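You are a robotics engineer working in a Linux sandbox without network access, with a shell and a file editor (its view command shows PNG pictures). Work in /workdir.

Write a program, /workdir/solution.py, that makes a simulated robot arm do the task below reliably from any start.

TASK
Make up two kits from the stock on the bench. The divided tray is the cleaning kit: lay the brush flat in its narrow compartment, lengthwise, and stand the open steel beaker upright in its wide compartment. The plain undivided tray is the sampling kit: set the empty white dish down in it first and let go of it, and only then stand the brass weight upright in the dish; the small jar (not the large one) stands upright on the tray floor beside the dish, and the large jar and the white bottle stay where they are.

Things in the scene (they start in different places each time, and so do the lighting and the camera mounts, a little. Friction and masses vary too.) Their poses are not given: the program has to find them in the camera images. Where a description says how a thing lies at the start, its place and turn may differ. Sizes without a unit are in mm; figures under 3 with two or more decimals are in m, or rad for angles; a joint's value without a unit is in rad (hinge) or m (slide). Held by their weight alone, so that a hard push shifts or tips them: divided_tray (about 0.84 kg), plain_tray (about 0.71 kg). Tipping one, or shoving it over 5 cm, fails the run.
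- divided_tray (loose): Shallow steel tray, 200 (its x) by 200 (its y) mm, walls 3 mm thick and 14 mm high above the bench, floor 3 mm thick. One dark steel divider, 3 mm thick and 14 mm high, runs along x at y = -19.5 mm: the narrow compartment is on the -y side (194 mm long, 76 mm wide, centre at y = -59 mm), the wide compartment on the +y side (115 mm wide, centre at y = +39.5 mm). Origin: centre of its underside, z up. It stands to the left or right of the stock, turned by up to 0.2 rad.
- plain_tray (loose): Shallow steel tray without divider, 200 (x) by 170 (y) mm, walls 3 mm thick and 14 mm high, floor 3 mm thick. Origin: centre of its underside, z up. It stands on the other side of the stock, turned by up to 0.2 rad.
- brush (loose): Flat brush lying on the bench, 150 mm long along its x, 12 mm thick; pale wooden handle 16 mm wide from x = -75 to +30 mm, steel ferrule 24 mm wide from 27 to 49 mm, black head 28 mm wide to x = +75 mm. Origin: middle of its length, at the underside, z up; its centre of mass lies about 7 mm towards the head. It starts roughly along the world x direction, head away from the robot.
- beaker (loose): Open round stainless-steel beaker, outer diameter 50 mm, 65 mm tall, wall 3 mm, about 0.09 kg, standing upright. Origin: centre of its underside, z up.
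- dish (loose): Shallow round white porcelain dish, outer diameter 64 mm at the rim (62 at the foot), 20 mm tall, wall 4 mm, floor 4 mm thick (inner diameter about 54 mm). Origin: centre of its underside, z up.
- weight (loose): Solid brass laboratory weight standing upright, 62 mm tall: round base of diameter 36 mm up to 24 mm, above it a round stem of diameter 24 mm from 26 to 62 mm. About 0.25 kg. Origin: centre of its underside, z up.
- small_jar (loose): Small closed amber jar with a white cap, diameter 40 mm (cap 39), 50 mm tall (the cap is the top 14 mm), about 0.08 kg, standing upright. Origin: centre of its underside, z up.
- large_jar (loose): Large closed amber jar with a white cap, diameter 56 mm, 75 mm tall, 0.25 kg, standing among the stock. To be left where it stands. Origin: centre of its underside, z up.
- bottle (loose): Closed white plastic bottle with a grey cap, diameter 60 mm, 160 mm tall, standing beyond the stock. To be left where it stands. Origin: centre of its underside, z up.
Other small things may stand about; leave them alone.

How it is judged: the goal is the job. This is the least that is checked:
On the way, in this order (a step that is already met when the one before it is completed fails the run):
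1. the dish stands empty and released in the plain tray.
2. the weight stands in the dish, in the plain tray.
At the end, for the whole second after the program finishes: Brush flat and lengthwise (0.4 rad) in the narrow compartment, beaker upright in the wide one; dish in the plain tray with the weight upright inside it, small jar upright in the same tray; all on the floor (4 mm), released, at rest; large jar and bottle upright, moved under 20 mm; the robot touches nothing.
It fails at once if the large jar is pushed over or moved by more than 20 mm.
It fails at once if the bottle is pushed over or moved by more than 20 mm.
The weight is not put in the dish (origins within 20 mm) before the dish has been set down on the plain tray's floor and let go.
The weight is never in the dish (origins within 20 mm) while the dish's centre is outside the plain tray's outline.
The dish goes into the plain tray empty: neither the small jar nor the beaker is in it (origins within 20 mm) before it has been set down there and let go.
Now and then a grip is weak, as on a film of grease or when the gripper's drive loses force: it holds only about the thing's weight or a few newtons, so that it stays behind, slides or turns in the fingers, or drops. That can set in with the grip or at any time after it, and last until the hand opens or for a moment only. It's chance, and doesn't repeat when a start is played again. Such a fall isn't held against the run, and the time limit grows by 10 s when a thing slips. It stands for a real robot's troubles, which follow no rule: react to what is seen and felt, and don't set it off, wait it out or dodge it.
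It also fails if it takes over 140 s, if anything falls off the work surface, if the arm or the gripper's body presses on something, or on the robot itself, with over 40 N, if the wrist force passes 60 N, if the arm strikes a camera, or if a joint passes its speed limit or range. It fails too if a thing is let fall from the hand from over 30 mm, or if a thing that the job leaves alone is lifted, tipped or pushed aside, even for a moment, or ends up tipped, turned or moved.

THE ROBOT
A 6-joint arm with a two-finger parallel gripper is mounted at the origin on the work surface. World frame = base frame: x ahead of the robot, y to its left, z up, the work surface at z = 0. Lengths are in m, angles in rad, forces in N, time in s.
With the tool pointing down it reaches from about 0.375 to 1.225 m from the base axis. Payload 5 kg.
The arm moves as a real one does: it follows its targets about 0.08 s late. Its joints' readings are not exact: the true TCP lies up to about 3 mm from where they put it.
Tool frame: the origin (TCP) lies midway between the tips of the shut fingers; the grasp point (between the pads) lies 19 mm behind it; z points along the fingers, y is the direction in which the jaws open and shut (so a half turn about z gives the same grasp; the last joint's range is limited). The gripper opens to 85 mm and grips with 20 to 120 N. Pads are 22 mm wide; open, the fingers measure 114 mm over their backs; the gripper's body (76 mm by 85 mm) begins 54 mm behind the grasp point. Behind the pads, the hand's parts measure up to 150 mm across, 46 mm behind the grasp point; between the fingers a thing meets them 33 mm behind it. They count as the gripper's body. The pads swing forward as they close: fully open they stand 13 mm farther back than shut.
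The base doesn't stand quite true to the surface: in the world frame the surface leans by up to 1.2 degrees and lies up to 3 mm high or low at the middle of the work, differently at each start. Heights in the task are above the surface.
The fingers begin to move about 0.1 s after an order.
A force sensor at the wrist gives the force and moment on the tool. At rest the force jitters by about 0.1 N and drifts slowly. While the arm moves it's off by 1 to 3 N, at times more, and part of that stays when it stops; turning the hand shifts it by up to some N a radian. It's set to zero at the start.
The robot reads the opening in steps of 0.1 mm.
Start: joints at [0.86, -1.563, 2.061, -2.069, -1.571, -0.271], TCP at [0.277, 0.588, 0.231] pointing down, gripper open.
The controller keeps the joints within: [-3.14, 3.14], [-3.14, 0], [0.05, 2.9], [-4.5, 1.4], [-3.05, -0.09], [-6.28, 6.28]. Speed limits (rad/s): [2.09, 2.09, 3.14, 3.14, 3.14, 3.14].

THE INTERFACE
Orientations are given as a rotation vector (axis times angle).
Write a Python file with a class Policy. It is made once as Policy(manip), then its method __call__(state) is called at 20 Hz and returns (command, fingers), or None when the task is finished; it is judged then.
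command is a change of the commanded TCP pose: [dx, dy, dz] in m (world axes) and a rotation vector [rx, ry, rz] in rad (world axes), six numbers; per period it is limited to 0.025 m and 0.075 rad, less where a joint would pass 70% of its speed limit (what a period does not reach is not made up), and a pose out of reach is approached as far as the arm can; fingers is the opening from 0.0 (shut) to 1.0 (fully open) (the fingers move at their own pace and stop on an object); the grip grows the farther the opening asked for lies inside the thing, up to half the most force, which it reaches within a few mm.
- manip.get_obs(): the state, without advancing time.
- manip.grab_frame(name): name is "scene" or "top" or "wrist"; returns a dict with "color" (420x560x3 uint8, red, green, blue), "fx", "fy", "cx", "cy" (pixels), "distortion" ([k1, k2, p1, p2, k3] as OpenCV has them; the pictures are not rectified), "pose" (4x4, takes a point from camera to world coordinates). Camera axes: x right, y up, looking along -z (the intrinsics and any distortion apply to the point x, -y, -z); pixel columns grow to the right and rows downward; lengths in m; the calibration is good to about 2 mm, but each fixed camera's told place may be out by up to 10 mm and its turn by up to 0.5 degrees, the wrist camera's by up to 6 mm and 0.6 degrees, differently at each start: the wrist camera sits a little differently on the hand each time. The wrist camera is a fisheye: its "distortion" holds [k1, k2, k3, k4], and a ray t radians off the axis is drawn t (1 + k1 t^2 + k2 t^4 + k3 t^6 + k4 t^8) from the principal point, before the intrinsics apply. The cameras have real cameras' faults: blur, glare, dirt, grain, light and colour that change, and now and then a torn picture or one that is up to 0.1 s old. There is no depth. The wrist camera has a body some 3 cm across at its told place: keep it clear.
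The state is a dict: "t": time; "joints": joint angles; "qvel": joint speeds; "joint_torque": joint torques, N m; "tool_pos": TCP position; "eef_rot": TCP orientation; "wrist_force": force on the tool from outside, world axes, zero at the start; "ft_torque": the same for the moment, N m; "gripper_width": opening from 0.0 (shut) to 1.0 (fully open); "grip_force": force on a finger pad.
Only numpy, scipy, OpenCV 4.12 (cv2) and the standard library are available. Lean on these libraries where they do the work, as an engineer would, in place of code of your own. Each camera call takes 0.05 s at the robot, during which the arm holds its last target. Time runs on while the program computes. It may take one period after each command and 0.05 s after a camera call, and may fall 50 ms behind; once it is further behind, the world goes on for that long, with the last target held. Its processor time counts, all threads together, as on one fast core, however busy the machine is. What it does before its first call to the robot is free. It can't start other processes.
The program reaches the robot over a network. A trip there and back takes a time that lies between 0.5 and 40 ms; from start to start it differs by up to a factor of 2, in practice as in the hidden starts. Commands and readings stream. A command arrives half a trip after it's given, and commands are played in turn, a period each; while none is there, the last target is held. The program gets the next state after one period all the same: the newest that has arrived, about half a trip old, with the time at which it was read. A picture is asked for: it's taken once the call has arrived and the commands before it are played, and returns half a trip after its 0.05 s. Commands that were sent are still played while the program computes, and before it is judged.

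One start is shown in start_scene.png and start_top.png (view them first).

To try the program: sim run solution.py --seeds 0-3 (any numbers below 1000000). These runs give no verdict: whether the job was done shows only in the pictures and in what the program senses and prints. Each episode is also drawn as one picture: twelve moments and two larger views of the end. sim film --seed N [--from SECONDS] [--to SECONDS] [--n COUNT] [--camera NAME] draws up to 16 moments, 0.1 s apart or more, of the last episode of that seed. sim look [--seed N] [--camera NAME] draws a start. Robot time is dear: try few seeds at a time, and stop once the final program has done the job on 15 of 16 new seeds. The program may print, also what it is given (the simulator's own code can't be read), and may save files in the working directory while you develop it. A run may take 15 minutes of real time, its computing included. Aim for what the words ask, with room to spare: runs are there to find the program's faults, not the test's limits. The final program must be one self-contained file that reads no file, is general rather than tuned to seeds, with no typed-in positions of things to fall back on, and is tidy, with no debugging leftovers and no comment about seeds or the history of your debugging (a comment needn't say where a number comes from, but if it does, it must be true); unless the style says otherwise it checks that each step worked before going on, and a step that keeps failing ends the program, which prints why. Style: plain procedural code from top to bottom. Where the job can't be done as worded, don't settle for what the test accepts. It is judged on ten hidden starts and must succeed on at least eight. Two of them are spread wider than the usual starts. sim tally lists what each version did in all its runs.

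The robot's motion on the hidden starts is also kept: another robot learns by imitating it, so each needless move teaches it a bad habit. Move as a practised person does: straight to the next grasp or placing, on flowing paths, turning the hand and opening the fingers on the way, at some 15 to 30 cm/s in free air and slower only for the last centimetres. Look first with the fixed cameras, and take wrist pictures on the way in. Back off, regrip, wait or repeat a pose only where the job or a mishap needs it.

View /workdir/start_scene.png

View /workdir/start_top.png

```bash
cd /workdir; ls -la; sim --help; sim run --help; sim look --help; sim film --help; nproc; python3 -c "import sys,cv2,scipy,numpy;print(sys.version,cv2.__version__,scipy.__version__,numpy.__version__)"
```

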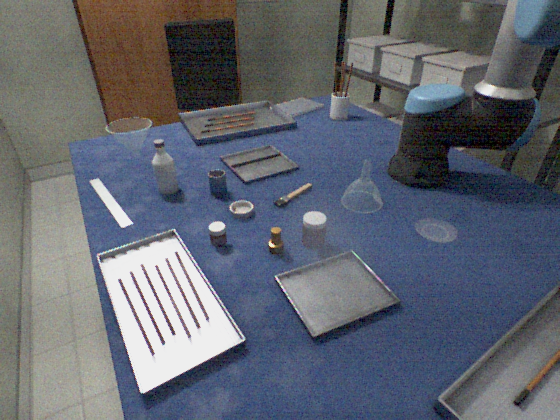

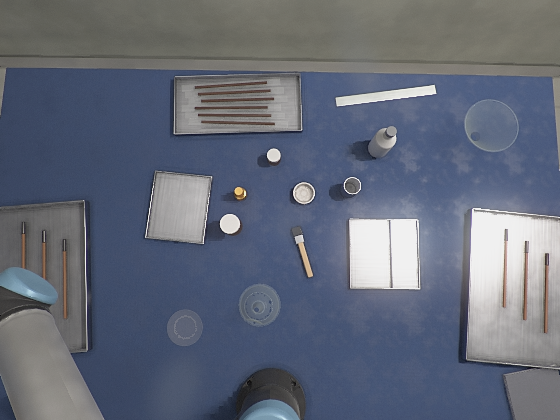

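```text
total 724
drwxr-xr-x  3 agent agent   4096 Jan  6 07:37 .
drwxr-xr-x 23 root  root    4096 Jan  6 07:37 ..
drwxr-xr-x  2 agent agent   4096 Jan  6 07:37 pics
-rw-r--r--  1 agent agent 434861 Jan  1  1970 start_scene.png
-rw-r--r--  1 agent agent 290229 Jan  1  1970 start_top.png
usage: sim [-h] {run,look,film,tally} ...

positional arguments:
  {run,look,film,tally}

options:
  -h, --help            show this help message and exit
usage: sim run [-h] [--seeds SEEDS] [--film] program

positional arguments:
  program

options:
  -h, --help     show this help message and exit
  --seeds SEEDS
  --film
usage: sim look [-h] [--seed SEED] [--camera CAMERA]

options:
  -h, --help       show this help message and exit
  --seed SEED
  --camera CAMERA
usage: sim film [-h] [--seed SEED] [--from START] [--to STOP] [--n N]
                [--camera CAMERA]

options:
  -h, --help       show this help message and exit
  --seed SEED
  --from START
  --to STOP
  --n N
  --camera CAMERA
4
3.13.15 (main, Aug  5 2026, 12:25:43) [GCC 15.3.0] 4.12.0 1.16.1 2.3.5
```

```bash
cd /workdir; ls pics; sim tally; sim look --seed 1; sim look --seed 1 --camera wrist; sim look --seed 2 --camera top; ls pics
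```

```text
no runs yet
picture: /workdir/pics/look_1.png
picture: /workdir/pics/look_2.png
picture: /workdir/pics/look_3.png
look_1.png
look_2.png
look_3.png
```

View /workdir/pics/look_1.png

View /workdir/pics/look_2.png

View /workdir/pics/look_3.png

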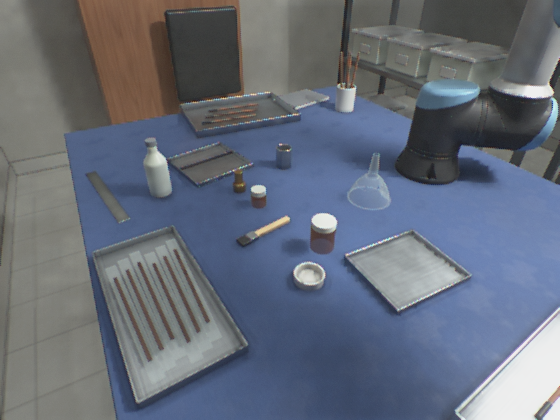

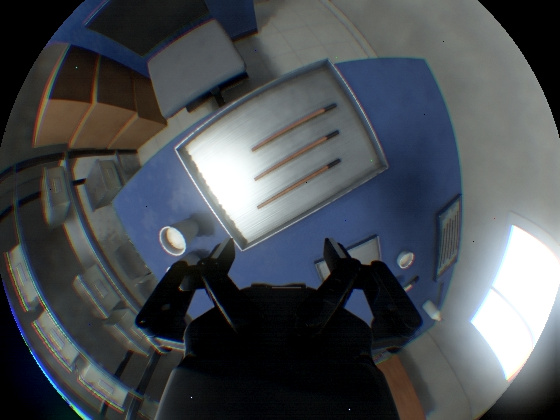

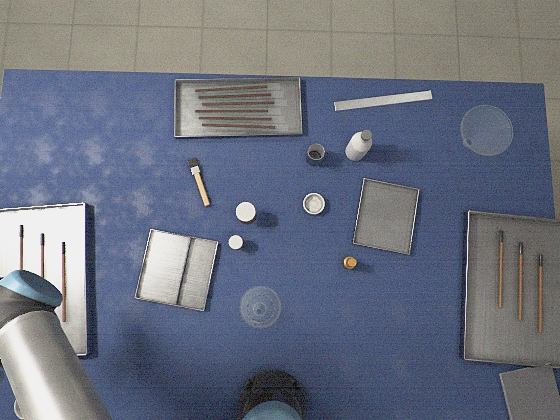

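```bash
mkdir -p /workdir/dev/data; cd /workdir; cat > dev/cap.py <<'E'
import numpy as np, pickle, os, time
class Policy:
    def __init__(s, m): s.m=m
    def __call__(s, st):
        d={'state':st}
        for n in ('top','scene','wrist'):
            d[n]=[s.m.grab_frame(n) for _ in range(3 if n!='wrist' else 1)]
        d['after']=s.m.get_obs()
        k=len([f for f in os.listdir('/workdir/dev/data') if f.startswith('cap')])
        tag=str(int(time.time()*1000)%10**9)
        pickle.dump(d,open(f'/workdir/dev/data/cap_{tag}.pkl','wb'))
        print(tag, st['t'], d['after']['t'])
        return None
E
time sim run dev/cap.py --seeds 0-3; ls dev/data pics
```

```text
seed 0: ran (1.68 s)
  peaks (forces smoothed over 0.04 s; joint_speed as a share of its limit): {'wrist_N': 0.03, 'joint_speed': 0.0}
  printed:
    221089011 0.0 0.3833
seed 1: ran (1.67 s)
  peaks (forces smoothed over 0.04 s; joint_speed as a share of its limit): {'wrist_N': 0.06, 'joint_speed': 0.0}
  printed:
    221088224 0.0 0.375
seed 2: ran (1.68 s)
  peaks (forces smoothed over 0.04 s; joint_speed as a share of its limit): {'wrist_N': 0.05, 'joint_speed': 0.0}
  printed:
    221088069 0.0 0.3833
seed 3: ran (1.67 s)
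  peaks (forces smoothed over 0.04 s; joint_speed as a share of its limit): {'wrist_N': 0.02, 'joint_speed': 0.0}
  printed:
    221088481 0.0 0.3667
4 run
dev/data:
cap_221088069.pkl
cap_221088224.pkl
cap_221088481.pkl
cap_221089011.pkl

pics:
look_1.png
look_2.png
look_3.png

real	0m6.781s
user	0m0.041s
sys	0m0.000s
```

```bash
cd /workdir/dev; mv data/cap_221089011.pkl data/s0.pkl; mv data/cap_221088224.pkl data/s1.pkl; mv data/cap_221088069.pkl data/s2.pkl; mv data/cap_221088481.pkl data/s3.pkl
cat > v.py <<'E'
import pickle,numpy as np,cv2
np.set_printoptions(precision=4,suppress=True,linewidth=150)
from scipy.spatial.transform import Rotation as R
for s in range(4):
    d=pickle.load(open(f'data/s{s}.pkl','rb'))
    if s==0: print(d['state'])
    for n in ('top','scene','wrist'):
        f=d[n][0]
        print(s,n,{k:v for k,v in f.items() if k not in('color','pose')}); print(np.array(f['pose'])[:3])
    T=np.eye(4);T[:3,:3]=R.from_rotvec(d['state']['eef_rot']).as_matrix();T[:3,3]=d['state']['tool_pos']
    print('handeye',(np.linalg.inv(T)@np.array(d['wrist'][0]['pose']))[:3])
E
python3 v.py; python3 -c "import matplotlib, mujoco"; pip list 2>/dev/null
```

```text
{'t': 0.0, 'joints': array([ 0.86  , -1.5633,  2.0612, -2.0688, -1.5708, -0.271 ]), 'qvel': array([ 0.0013, -0.0008, -0.0024, -0.0012, -0.0021,  0.0001]), 'joint_torque': array([ -0.0627, -43.1011, -41.209 ,  -4.104 ,  -0.0214,   0.0042]), 'tool_pos': array([0.2768, 0.5882, 0.2313]), 'eef_rot': array([-2.6525, -1.6834, -0.0001]), 'wrist_force': array([0., 0., 0.]), 'ft_torque': array([-0.0001, -0.0007,  0.0005]), 'grip_force': 0.0, 'gripper_width': 1.0000936768149882}
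0 top {'fx': 404.2675, 'fy': 404.39000000000004, 'cx': 282.69666666666666, 'cy': 211.36083333333335, 'distortion': array([ 0.0059, -0.0444, -0.0001, -0.0001,  0.03  ])}
[[-0.0102  0.9898 -0.142   0.3819]
 [-0.9999 -0.0114 -0.008  -0.0316]
 [-0.0095  0.142   0.9898  1.1695]]
0 scene {'fx': 361.52083333333337, 'fy': 361.52083333333337, 'cx': 279.5, 'cy': 209.5, 'distortion': array([-0.,  0.,  0.,  0.,  0.])}
[[-0.8822 -0.2712  0.385   0.8903]
 [ 0.4706 -0.5369  0.7002  0.657 ]
 [ 0.0168  0.7989  0.6013  0.6006]]
0 wrist {'fx': 156.485, 'fy': 156.485, 'cx': 280.1766666666667, 'cy': 209.60500000000002, 'distortion': array([ 0.0723, -0.0283,  0.0029, -0.0004])}
[[ 0.9048  0.4086  0.1197  0.3066]
 [-0.4258  0.8687  0.2532  0.6534]
 [-0.0005 -0.28    0.96    0.3747]]
handeye [[-0.      0.96    0.2801  0.0717]
 [ 1.     -0.0002  0.0005 -0.0008]
 [ 0.0006  0.2801 -0.96   -0.1434]]
1 top {'fx': 404.2675, 'fy': 404.39000000000004, 'cx': 282.69666666666666, 'cy': 211.36083333333335, 'distortion': array([ 0.0059, -0.0444, -0.0001, -0.0001,  0.03  ])}
[[-0.0202  0.9908 -0.1342  0.3778]
 [-0.9998 -0.0206 -0.001  -0.0055]
 [-0.0038  0.1341  0.991   1.1881]]
1 scene {'fx': 361.52083333333337, 'fy': 361.52083333333337, 'cx': 279.5, 'cy': 209.5, 'distortion': array([-0.,  0.,  0.,  0.,  0.])}
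[[-0.8725 -0.2666  0.4096  0.9041]
 [ 0.4883 -0.5103  0.708   0.6417]
 [ 0.0202  0.8176  0.5754  0.543 ]]
1 wrist {'fx': 156.485, 'fy': 156.485, 'cx': 280.1766666666667, 'cy': 209.60500000000002, 'distortion': array([ 0.0723, -0.0283,  0.0029, -0.0004])}
[[ 0.9048  0.4086  0.1197  0.3066]
 [-0.4258  0.8687  0.2532  0.6534]
 [-0.0005 -0.28    0.96    0.3747]]
handeye [[ 0.      0.96    0.2801  0.0717]
 [ 1.     -0.0002  0.0005 -0.0008]
 [ 0.0006  0.2801 -0.96   -0.1434]]
2 top {'fx': 404.2675, 'fy': 404.39000000000004, 'cx': 282.69666666666666, 'cy': 211.36083333333335, 'distortion': array([ 0.0059, -0.0444, -0.0001, -0.0001,  0.03  ])}
[[ 0.0113  0.9884 -0.1513  0.3687]
 [-0.9999  0.0131  0.0104 -0.0088]
 [ 0.0123  0.1512  0.9884  1.1958]]
2 scene {'fx': 361.52083333333337, 'fy': 361.52083333333337, 'cx': 279.5, 'cy': 209.5, 'distortion': array([-0.,  0.,  0.,  0.,  0.])}
[[-0.8764 -0.295   0.3807  0.9055]
 [ 0.4813 -0.5105  0.7126  0.6664]
 [-0.0159  0.8077  0.5893  0.5816]]
2 wrist {'fx': 156.485, 'fy': 156.485, 'cx': 280.1766666666667, 'cy': 209.60500000000002, 'distortion': array([ 0.0723, -0.0283,  0.0029, -0.0004])}
[[ 0.9048  0.4086  0.1197  0.3066]
 [-0.4258  0.8687  0.2532  0.6534]
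 [-0.0005 -0.28    0.96    0.3747]]
handeye [[-0.      0.96    0.2801  0.0717]
 [ 1.     -0.0002  0.0005 -0.0008]
 [ 0.0006  0.2801 -0.96   -0.1433]]
3 top {'fx': 404.2675, 'fy': 404.39000000000004, 'cx': 282.69666666666666, 'cy': 211.36083333333335, 'distortion': array([ 0.0059, -0.0444, -0.0001, -0.0001,  0.03  ])}
[[ 0.0236  0.9904 -0.1365  0.3629]
 [-0.9997  0.0219 -0.0136 -0.0149]
 [-0.0105  0.1367  0.9906  1.1891]]
3 scene {'fx': 361.52083333333337, 'fy': 361.52083333333337, 'cx': 279.5, 'cy': 209.5, 'distortion': array([-0.,  0.,  0.,  0.,  0.])}
[[-0.8771 -0.3017  0.3737  0.8972]
 [ 0.4798 -0.5141  0.711   0.6551]
 [-0.0224  0.8029  0.5956  0.5827]]
3 wrist {'fx': 156.485, 'fy': 156.485, 'cx': 280.1766666666667, 'cy': 209.60500000000002, 'distortion': array([ 0.0723, -0.0283,  0.0029, -0.0004])}
[[ 0.9048  0.4086  0.1197  0.3066]
 [-0.4258  0.8687  0.2532  0.6534]
 [-0.0005 -0.28    0.96    0.3747]]
handeye [[-0.      0.96    0.2801  0.0717]
 [ 1.     -0.0002  0.0005 -0.0008]
 [ 0.0006  0.2801 -0.96   -0.1434]]
Traceback (most recent call last):
  File "<string>", line 1, in <module>
    import matplotlib, mujoco
ModuleNotFoundError: No module named 'matplotlib'
```

```bash
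cd /workdir; cat > dev/getcap.sh <<'E'
cd /workdir
sim run dev/cap.py --seeds $1 | awk '/^seed/{s=$2; sub(":","",s)} /^    [0-9]+ /{print s,$1}' | while read s t; do mv dev/data/cap_$t.pkl dev/data/s$s.pkl; done
E
bash dev/getcap.sh 4-23; cd dev; ls data; cat > m.py <<'E'
import pickle,numpy as np,cv2,sys
def mont(ims,c):
    ims=list(ims)
    while len(ims)%c: ims.append(np.zeros_like(ims[0]))
    return np.vstack([np.hstack(ims[i:i+c]) for i in range(0,len(ims),c)])
if __name__=='__main__':
  D=[pickle.load(open(f'data/s{s}.pkl','rb')) for s in range(24)]
  for k in range(2):
    cv2.imwrite(f'top{k}.png',mont([d['top'][0]['color'][60:360,60:500,::-1] for d in D[12*k:12*k+12]],4))
    cv2.imwrite(f'scene{k}.png',mont([d['scene'][0]['color'][80:380,60:500,::-1] for d in D[12*k:12*k+12]],4))
  cv2.imwrite('wrist.png',mont([cv2.resize(d['wrist'][0]['color'][200:350,120:440,::-1],None,fx=1.8,fy=1.8) for d in D[:12]],3))
E
python3 m.py
```

View /workdir/dev/top0.png

View /workdir/dev/top1.png

View /workdir/dev/scene0.png

View /workdir/dev/wrist.png

```text
s0.pkl
s1.pkl
s10.pkl
s11.pkl
s12.pkl
s13.pkl
s14.pkl
s15.pkl
s16.pkl
s17.pkl
s18.pkl
s19.pkl
s2.pkl
s20.pkl
s21.pkl
s22.pkl
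s23.pkl
s3.pkl
s4.pkl
s5.pkl
s6.pkl
s7.pkl
s8.pkl
s9.pkl
```

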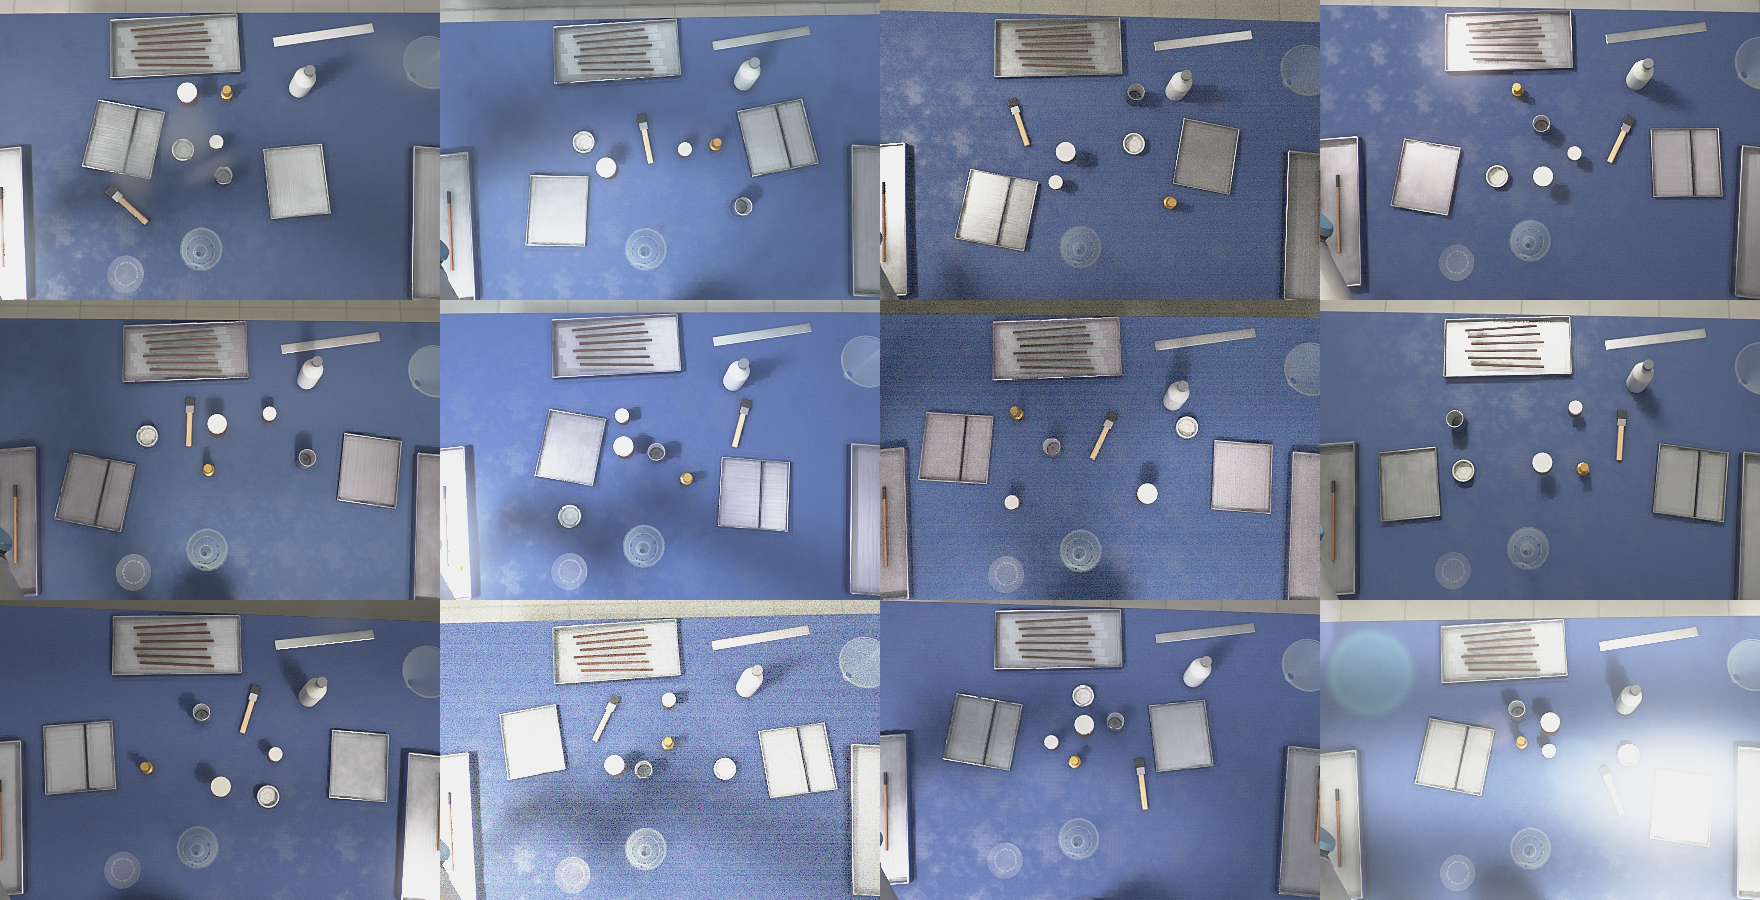

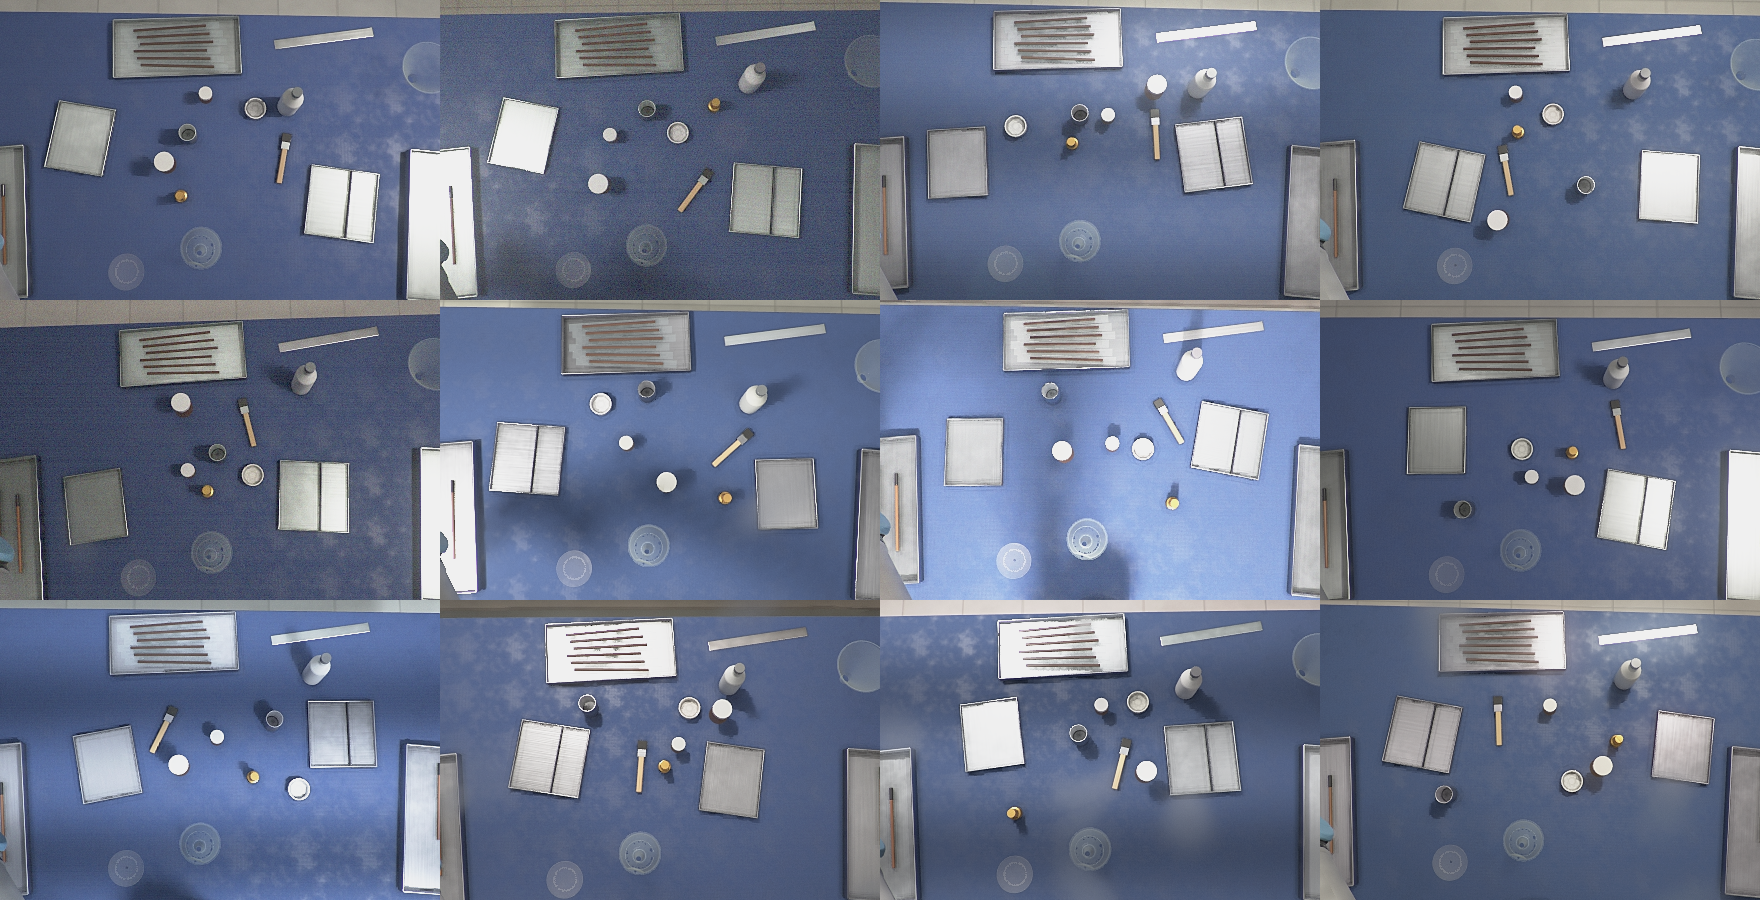

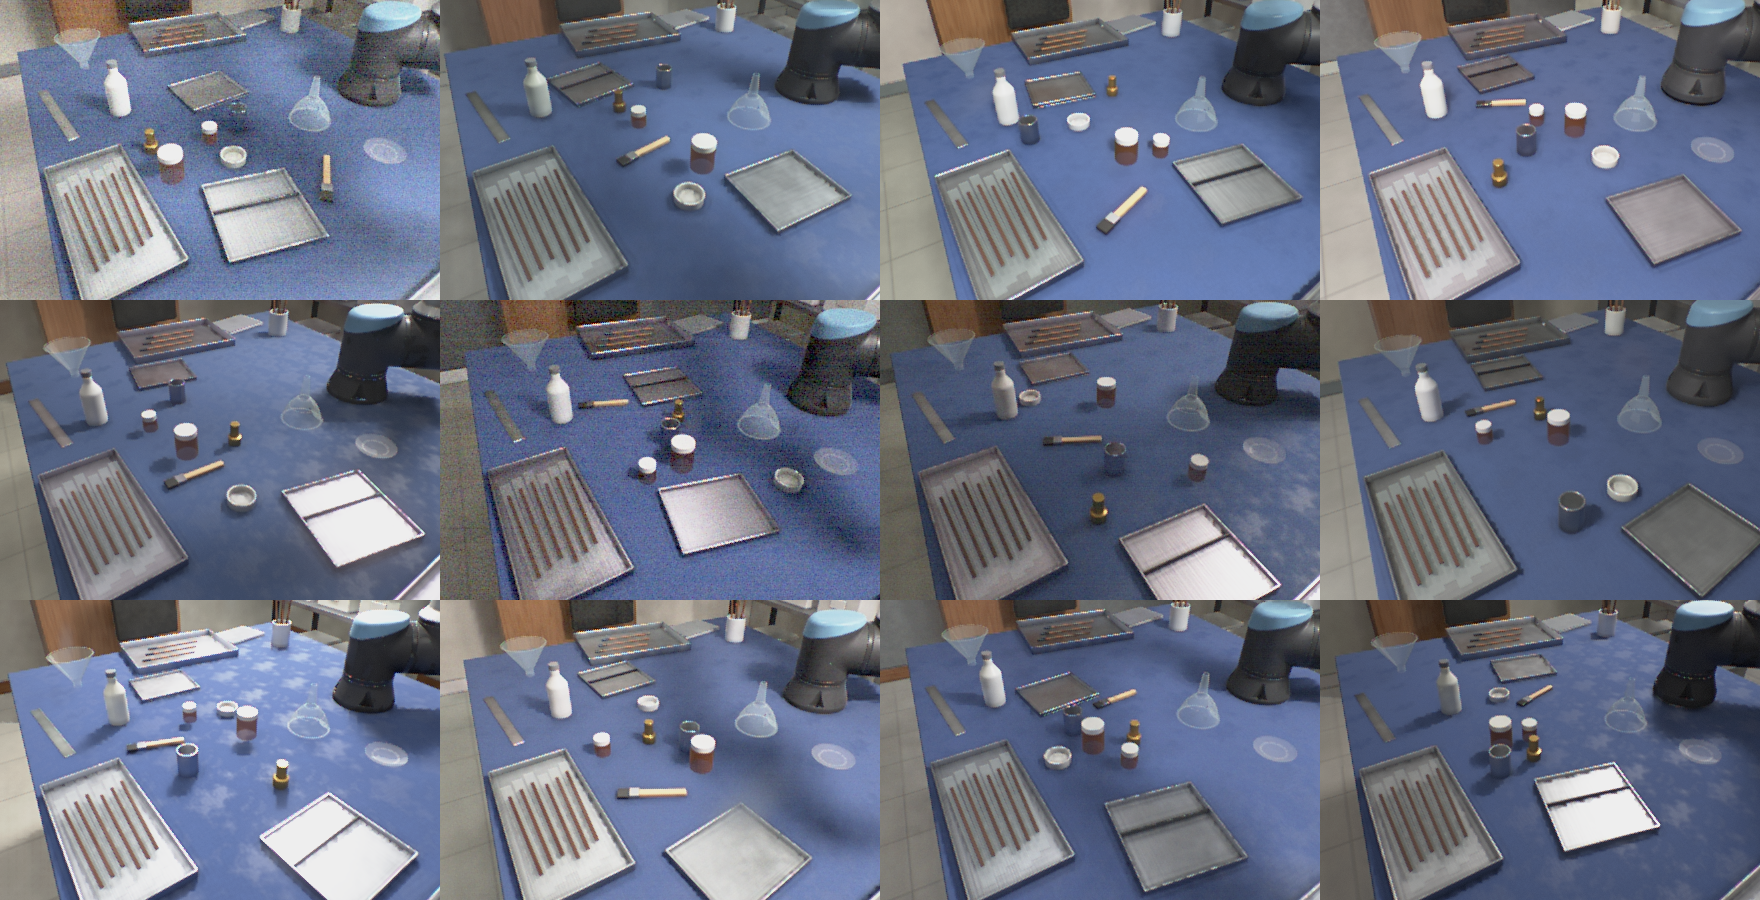

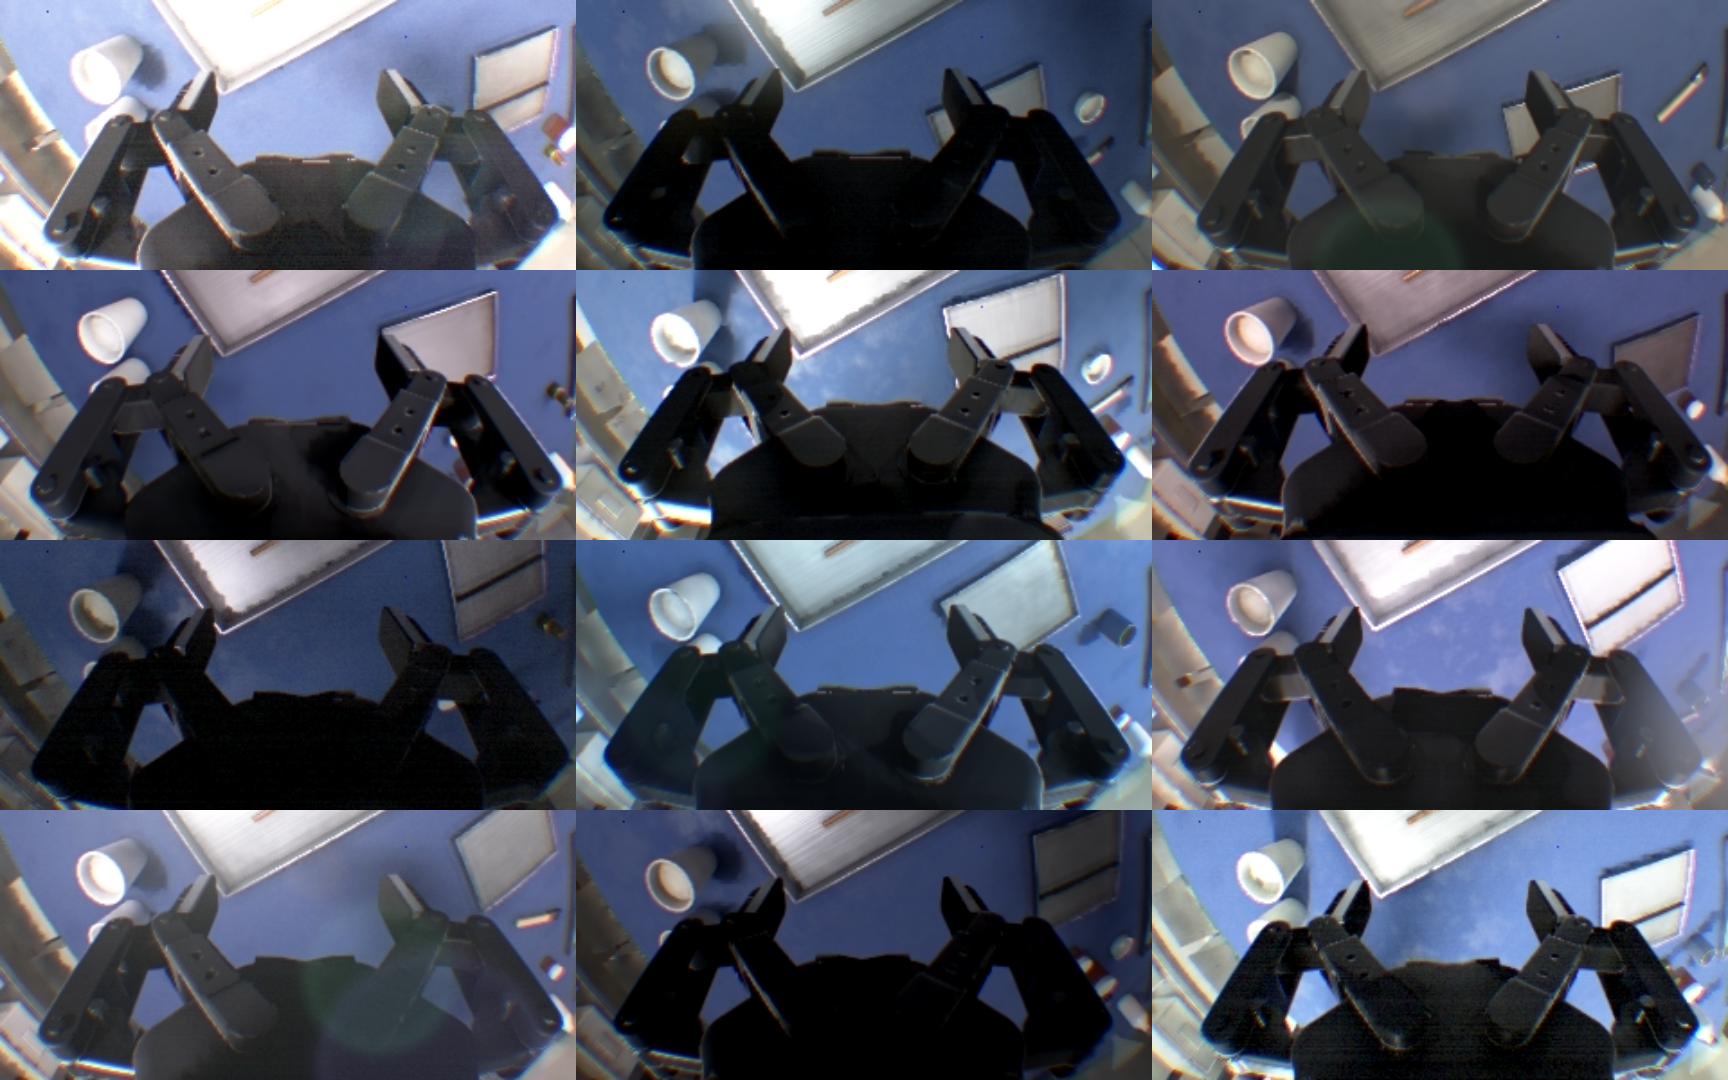

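```bash
cd /workdir; cat > dev/probe.py <<'E'
import numpy as np, pickle, time
from scipy.spatial.transform import Rotation as R
class Policy:
    def __init__(s, m): s.m=m; s.g=s.run(); s.log=[]; s.fr=[]
    def shot(s,n='wrist'):
        f=s.m.grab_frame(n); f['name']=n; f['before']=s.st; f['after']=s.m.get_obs(); s.fr.append(f)
    def mv(s,d,yaw,n,g=1.0,shots=()):
        u=np.linspace(0,1,n+1); u=np.diff(u*u*(3-2*u))
        for i,k in enumerate(u):
            if i in shots: s.shot()
            yield np.r_[np.array(d)*k,0,0,yaw*k],g
    def run(s):
        for n in ('top','scene'):
            for _ in range(3): s.shot(n)
        s.shot()
        yield from s.mv([0.3,-0.4,-0.02],-1.13,50,shots=(15,25,35,45))
        yield from s.mv([0,0,0],0,6); s.shot()
        yield from s.mv([0,-0.15,-0.06],1.5,36,shots=(10,20,30))
        yield from s.mv([0,0,0],0,6); s.shot()
        for g in (0.75,0.5,0.25,0.0):
            yield from s.mv([0,0,0],0,10,g); s.shot()
        yield from s.mv([0,0,0],0,16,1.0)
    def __call__(s, st):
        s.st=st
        r=next(s.g,None)
        s.log.append((st,r))
        if r is None:
            tag=str(int(time.time()*1000)%10**9)
            pickle.dump((s.log,s.fr),open(f'/workdir/dev/data/p_{tag}.pkl','wb')); print(tag,0)
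        return r
E
sim run dev/probe.py --seeds 0-3 | tee /tmp/o; awk '/^seed/{s=$2; sub(":","",s)} /^    [0-9]+ /{print s,$1}' /tmp/o| while read s t; do mv dev/data/p_$t.pkl dev/data/p$s.pkl; done
cd dev; cat > v2.py <<'E'
import pickle,numpy as np,cv2
from m import mont
np.set_printoptions(precision=4,suppress=True,linewidth=170)
from scipy.spatial.transform import Rotation as R
log,fr=pickle.load(open('data/p0.pkl','rb'))
p=log[0][0]['tool_pos'].copy()
for st,r in log[:62]+log[104:160:2]:
    print(round(st['t'],3),st['tool_pos']-p,st['wrist_force'],round(st['gripper_width'],3),r and r[1],round(st['grip_force'],1))
    if r: p+=r[0][:3]
def T(st):
    T=np.eye(4);T[:3,:3]=R.from_rotvec(st['eef_rot']).as_matrix();T[:3,3]=st['tool_pos'];return T
for f in fr[6:]:
    print(f['before']['t'],f['after']['t'],(np.linalg.inv(T(f['before']))@f['pose'])[:3,3],(np.linalg.inv(T(f['after']))@f['pose'])[:3,3],[k for k in f])
cv2.imwrite('a.png',mont([f['color'][...,::-1] for f in fr[7:19]],3))
E
python3 v2.py
```

View /workdir/dev/a.png

```text
seed 0: ran (10.17 s)
  peaks (forces smoothed over 0.04 s; joint_speed as a share of its limit): {'wrist_N': 3.89, 'joint_speed': 0.46}
  printed:
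    221300915 0
seed 1: ran (10.07 s)
  peaks (forces smoothed over 0.04 s; joint_speed as a share of its limit): {'wrist_N': 3.71, 'joint_speed': 0.46}
  printed:
    221300438 0
seed 2: ran (10.19 s)
  peaks (forces smoothed over 0.04 s; joint_speed as a share of its limit): {'wrist_N': 3.9, 'joint_speed': 0.46}
  printed:
    221300998 0
seed 3: ran (10.06 s)
  peaks (forces smoothed over 0.04 s; joint_speed as a share of its limit): {'wrist_N': 3.72, 'joint_speed': 0.46}
  printed:
    221300222 0
seed 0 drawn, picture: /workdir/pics/film_28_0.png
seed 1 drawn, picture: /workdir/pics/film_28_1.png
seed 2 drawn, picture: /workdir/pics/film_28_2.png
seed 3 drawn, picture: /workdir/pics/film_28_3.png
4 run
0.0 [0. 0. 0.] [0. 0. 0.] 1.0 1.0 0.0
0.433 [-0.0003  0.0004  0.    ] [-0.1616  0.1826  0.0137] 1.0 1.0 0.0
0.483 [-0.0012  0.0016  0.0001] [-0.2329  0.2233 -0.1954] 1.0 1.0 0.0
0.533 [-0.0022  0.003   0.0002] [-0.6669  1.0224 -0.5677] 1.0 1.0 0.0
0.583 [-0.0033  0.0044  0.0002] [-1.3969  0.8532 -0.5858] 1.0 1.0 0.0
0.633 [-0.0044  0.0058  0.0003] [-0.7944  1.1662 -0.4283] 1.0 1.0 0.0
0.683 [-0.0054  0.0072  0.0004] [-1.5196  0.8685  0.2441] 1.0 1.0 0.0
0.733 [-0.0063  0.0084  0.0004] [-1.2474  0.1762 -0.1228] 1.0 1.0 0.0
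0.783 [-0.0072  0.0096  0.0005] [-1.507   0.7276  0.194 ] 1.0 1.0 0.0
0.833 [-0.008   0.0108  0.0005] [-1.4722  0.0048  0.2593] 1.0 1.0 0.0
0.883 [-0.0088  0.0118  0.0006] [-1.1332  0.0248 -0.4918] 1.0 1.0 0.0
0.933 [-0.0096  0.0128  0.0006] [-0.5783  0.1874 -1.3101] 1.0 1.0 0.0
0.983 [-0.0103  0.0138  0.0007] [-1.0749 -0.1046 -0.8612] 1.0 1.0 0.0
1.033 [-0.0109  0.0146  0.0008] [0.0027 1.1454 0.8591] 1.0 1.0 0.0
1.083 [-0.0115  0.0154  0.0008] [-0.4487  1.4891  0.4415] 1.0 1.0 0.0
1.133 [-0.012   0.0162  0.0008] [ 0.348   1.0859 -0.2303] 1.0 1.0 0.0
1.242 [-0.0084  0.0113  0.0006] [-2.2361  2.5531 -0.2623] 1.0 1.0 0.0
1.292 [-0.0118  0.0158  0.0009] [-2.3027  1.4271  0.0575] 1.0 1.0 0.0
1.342 [-0.0132  0.0177  0.0009] [-1.089   1.4203 -1.4925] 1.0 1.0 0.0
1.392 [-0.0138  0.0185  0.0009] [-0.3584  1.345  -0.3059] 1.0 1.0 0.0
1.442 [-0.0141  0.019   0.001 ] [-0.0672 -0.9684 -0.3065] 1.0 1.0 0.0
1.492 [-0.0143  0.0194  0.001 ] [0.4201 0.9001 0.2369] 1.0 1.0 0.0
1.542 [-0.0145  0.0197  0.0011] [-0.3867  1.2607 -0.0927] 1.0 1.0 0.0
1.592 [-0.0147  0.0199  0.001 ] [-0.424   1.05    0.6188] 1.0 1.0 0.0
1.642 [-0.0148  0.02    0.001 ] [0.6072 0.14   1.9525] 1.0 1.0 0.0
1.692 [-0.0149  0.0201  0.001 ] [ 0.1949 -0.4272 -0.6726] 1.0 1.0 0.0
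1.8 [-0.0098  0.0133  0.0006] [-2.1386  2.6542 -0.2359] 1.0 1.0 0.0
1.85 [-0.0134  0.018   0.0009] [-0.6497  1.8677 -0.4005] 1.0 1.0 0.0
1.9 [-0.0146  0.0196  0.001 ] [0.304  0.4574 0.0712] 1.0 1.0 0.0
1.95 [-0.0147  0.0199  0.001 ] [ 1.7138  0.0061 -0.5601] 1.0 1.0 0.0
2.0 [-0.0146  0.0197  0.001 ] [ 0.4239 -0.4421  0.4091] 1.0 1.0 0.0
2.05 [-0.0144  0.0194  0.001 ] [ 1.7876 -0.0149  0.1799] 1.0 1.0 0.0
2.1 [-0.0141  0.019   0.001 ] [ 0.0801 -0.1973  0.9805] 1.0 1.0 0.0
2.15 [-0.0138  0.0186  0.001 ] [-0.338   0.4847 -0.6545] 1.0 1.0 0.0
2.2 [-0.0134  0.0181  0.0009] [-0.8996 -0.8589  0.1762] 1.0 1.0 0.0
2.25 [-0.013   0.0176  0.0009] [ 0.9412 -0.3999  0.8982] 1.0 1.0 0.0
2.358 [-0.0081  0.0109  0.0005] [-1.3211  1.9596 -0.2741] 1.0 1.0 0.0
2.408 [-0.0108  0.0145  0.0007] [-0.1797  1.2819 -0.2688] 1.0 1.0 0.0
2.458 [-0.0113  0.0152  0.0008] [-0.086   0.2309 -0.5337] 1.0 1.0 0.0
2.508 [-0.0109  0.0147  0.0008] [-0.5062 -1.0984 -0.9497] 1.0 1.0 0.0
2.558 [-0.0103  0.0139  0.0007] [ 0.4444 -0.5476  0.6228] 1.0 1.0 0.0
2.608 [-0.0096  0.013   0.0007] [ 0.4851 -0.9683 -0.4978] 1.0 1.0 0.0
2.658 [-0.0089  0.0119  0.0006] [ 0.8599 -0.5868 -0.0588] 1.0 1.0 0.0
2.708 [-0.0081  0.0109  0.0006] [ 0.4531 -0.0359 -0.7762] 1.0 1.0 0.0
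2.758 [-0.0072  0.0097  0.0005] [ 1.5311  0.4367 -0.9904] 1.0 1.0 0.0
2.808 [-0.0063  0.0085  0.0004] [ 1.0389 -0.7718 -0.2817] 1.0 1.0 0.0
2.917 [-0.0032  0.0044  0.0002] [ 0.5787  0.3648 -0.1293] 1.0 1.0 0.0
2.967 [-0.0038  0.0051  0.0002] [0.3022 0.3453 0.639 ] 1.0 1.0 0.0
3.017 [-0.0033  0.0044  0.0002] [ 0.0373 -1.841   0.7827] 1.0 1.0 0.0
3.067 [-0.0023  0.0031  0.0002] [ 0.7992 -0.4763  0.1109] 1.0 1.0 0.0
3.117 [-0.0012  0.0016  0.0001] [ 1.2311 -1.0318 -0.3605] 1.0 1.0 0.0
3.167 [-0.0004  0.0005  0.    ] [ 0.3749 -0.8238 -0.5065] 1.0 1.0 0.0
3.217 [-0.      0.0001 -0.    ] [ 0.5881 -0.7579  0.2005] 1.0 1.0 0.0
3.267 [ 0. -0. -0.] [ 0.568  -0.3296  0.0685] 1.0 1.0 0.0
3.317 [ 0. -0. -0.] [ 0.3833 -0.5229 -0.0747] 1.0 1.0 0.0
3.367 [ 0. -0. -0.] [ 0.2556 -0.6275  0.1592] 1.0 1.0 0.0
3.417 [ 0. -0. -0.] [ 0.5493 -0.35   -0.0611] 1.0 1.0 0.0
3.525 [0.     0.0003 0.0001] [ 0.5772 -0.2686 -0.1955] 1.0 1.0 0.0
3.575 [0.     0.0011 0.0005] [ 0.3445 -0.1741 -0.0155] 1.0 1.0 0.0
3.625 [0.     0.0021 0.0009] [ 0.1509 -0.1006 -0.4289] 1.0 1.0 0.0
3.675 [0.     0.0031 0.0013] [-0.0281  0.0061  0.02  ] 1.0 1.0 0.0
3.725 [0.     0.0041 0.0017] [-0.393  -0.0462  0.1729] 1.0 1.0 0.0
6.125 [-0.     -0.1389 -0.0556] [-0.2295  0.0602 -0.05  ] 0.752 0.75 0.0
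6.225 [ 0.     -0.1389 -0.0556] [-0.3567  0.0704 -0.2927] 0.75 0.75 0.0
6.325 [ 0.     -0.1389 -0.0556] [-0.205  -0.1919 -0.035 ] 0.75 0.5 0.0
6.483 [-0.     -0.1389 -0.0556] [-0.2825  0.1521 -0.0847] 0.75 0.5 0.0
6.583 [ 0.     -0.1389 -0.0556] [-0.0479  0.1288  0.0198] 0.612 0.5 0.0
6.683 [-0.     -0.1389 -0.0556] [-0.0053 -0.046  -0.1784] 0.5 0.5 0.0
6.783 [-0.     -0.1389 -0.0556] [-0.3206  0.2555  0.0753] 0.5 0.5 0.0
6.883 [-0.     -0.1389 -0.0556] [-0.356   0.0983 -0.1459] 0.5 0.25 0.0
7.05 [ 0.     -0.1389 -0.0556] [-0.1294 -0.0512  0.036 ] 0.5 0.25 0.0
7.15 [-0.     -0.1389 -0.0556] [-0.3292  0.0271 -0.3612] 0.358 0.25 0.0
7.25 [ 0.     -0.1389 -0.0556] [-0.3374  0.0258 -0.1972] 0.25 0.25 0.0
7.35 [ 0.     -0.1389 -0.0555] [-0.0561  0.4129  0.1125] 0.25 0.25 0.0
7.45 [-0.     -0.1389 -0.0556] [-0.0525  0.004   0.0977] 0.25 0.0 0.0
7.608 [ 0.     -0.1389 -0.0556] [-0.1879  0.1335 -0.0552] 0.25 0.0 0.0
7.708 [-0.     -0.1389 -0.0556] [-0.3348  0.0397 -0.012 ] 0.108 0.0 0.0
7.808 [-0.     -0.1389 -0.0556] [-0.1765 -0.0404 -0.2046] 0.0 0.0 0.0
7.908 [ 0.     -0.1389 -0.0556] [-0.2873 -0.0249 -0.1762] 0.0 0.0 0.0
8.008 [-0.     -0.1389 -0.0556] [-0.2424  0.0801  0.0715] 0.0 1.0 0.0
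8.167 [ 0.     -0.1389 -0.0556] [-0.2766  0.1198 -0.0643] 0.0 1.0 0.0
8.267 [ 0.     -0.1389 -0.0556] [-0.2594  0.3491  0.0199] 0.142 1.0 0.0
8.367 [-0.     -0.1389 -0.0556] [-0.2103  0.0646 -0.1772] 0.317 1.0 0.0
8.467 [-0.     -0.1389 -0.0556] [-0.3491  0.1189  0.1092] 0.492 1.0 0.0
8.567 [ 0.     -0.1389 -0.0556] [-0.1464  0.218   0.0297] 0.666 1.0 0.0
8.667 [-0.     -0.1389 -0.0556] [-0.2528 -0.0804 -0.1321] 0.833 1.0 0.0
8.767 [-0.     -0.1389 -0.0556] [-0.223   0.1108  0.0508] 0.986 1.0 0.0
8.867 [ 0.     -0.1389 -0.0555] [-0.2732  0.1186 -0.1703] 1.0 None 0.0
0.0 0.3833 [ 0.0717 -0.0008 -0.1434] [ 0.0717 -0.0008 -0.1434] ['color', 'fx', 'fy', 'cx', 'cy', 'distortion', 'pose', 'name', 'before', 'after']
1.1333 1.1917 [ 0.0711  0.0014 -0.1433] [ 0.0744 -0.0132 -0.1437] ['color', 'fx', 'fy', 'cx', 'cy', 'distortion', 'pose', 'name', 'before', 'after']
1.6917 1.75 [ 0.0718  0.0021 -0.1433] [ 0.0708 -0.0167 -0.1439] ['color', 'fx', 'fy', 'cx', 'cy', 'distortion', 'pose', 'name', 'before', 'after']
2.25 2.3083 [ 0.0725  0.0017 -0.1433] [ 0.0671 -0.014  -0.1438] ['color', 'fx', 'fy', 'cx', 'cy', 'distortion', 'pose', 'name', 'before', 'after']
2.8083 2.8667 [ 0.0723  0.0004 -0.1433] [ 0.0683 -0.0067 -0.1436] ['color', 'fx', 'fy', 'cx', 'cy', 'distortion', 'pose', 'name', 'before', 'after']
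3.4167 3.475 [ 0.0717 -0.0008 -0.1434] [ 0.0717 -0.0008 -0.1434] ['color', 'fx', 'fy', 'cx', 'cy', 'distortion', 'pose', 'name', 'before', 'after']
3.975 4.0333 [ 0.0715 -0.0006 -0.1431] [ 0.0728 -0.0019 -0.1451] ['color', 'fx', 'fy', 'cx', 'cy', 'distortion', 'pose', 'name', 'before', 'after']
4.5333 4.6 [ 0.071  -0.0008 -0.1429] [ 0.0764 -0.0005 -0.146 ] ['color', 'fx', 'fy', 'cx', 'cy', 'distortion', 'pose', 'name', 'before', 'after']
5.1 5.1583 [ 0.071  -0.0011 -0.1431] [ 0.0753  0.0011 -0.1448] ['color', 'fx', 'fy', 'cx', 'cy', 'distortion', 'pose', 'name', 'before', 'after']
5.7583 5.825 [ 0.0717 -0.0008 -0.1434] [ 0.0717 -0.0008 -0.1434] ['color', 'fx', 'fy', 'cx', 'cy', 'distortion', 'pose', 'name', 'before', 'after']
6.325 6.3833 [ 0.0717 -0.0008 -0.1434] [ 0.0717 -0.0008 -0.1434] ['color', 'fx', 'fy', 'cx', 'cy', 'distortion', 'pose', 'name', 'before', 'after']
6.8833 6.95 [ 0.0717 -0.0008 -0.1434] [ 0.0717 -0.0008 -0.1434] ['color', 'fx', 'fy', 'cx', 'cy', 'distortion', 'pose', 'name', 'before', 'after']
7.45 7.5083 [ 0.0717 -0.0008 -0.1434] [ 0.0717 -0.0008 -0.1434] ['color', 'fx', 'fy', 'cx', 'cy', 'distortion', 'pose', 'name', 'before', 'after']
8.0083 8.0667 [ 0.0717 -0.0008 -0.1434] [ 0.0717 -0.0008 -0.1434] ['color', 'fx', 'fy', 'cx', 'cy', 'distortion', 'pose', 'name', 'before', 'after']
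```

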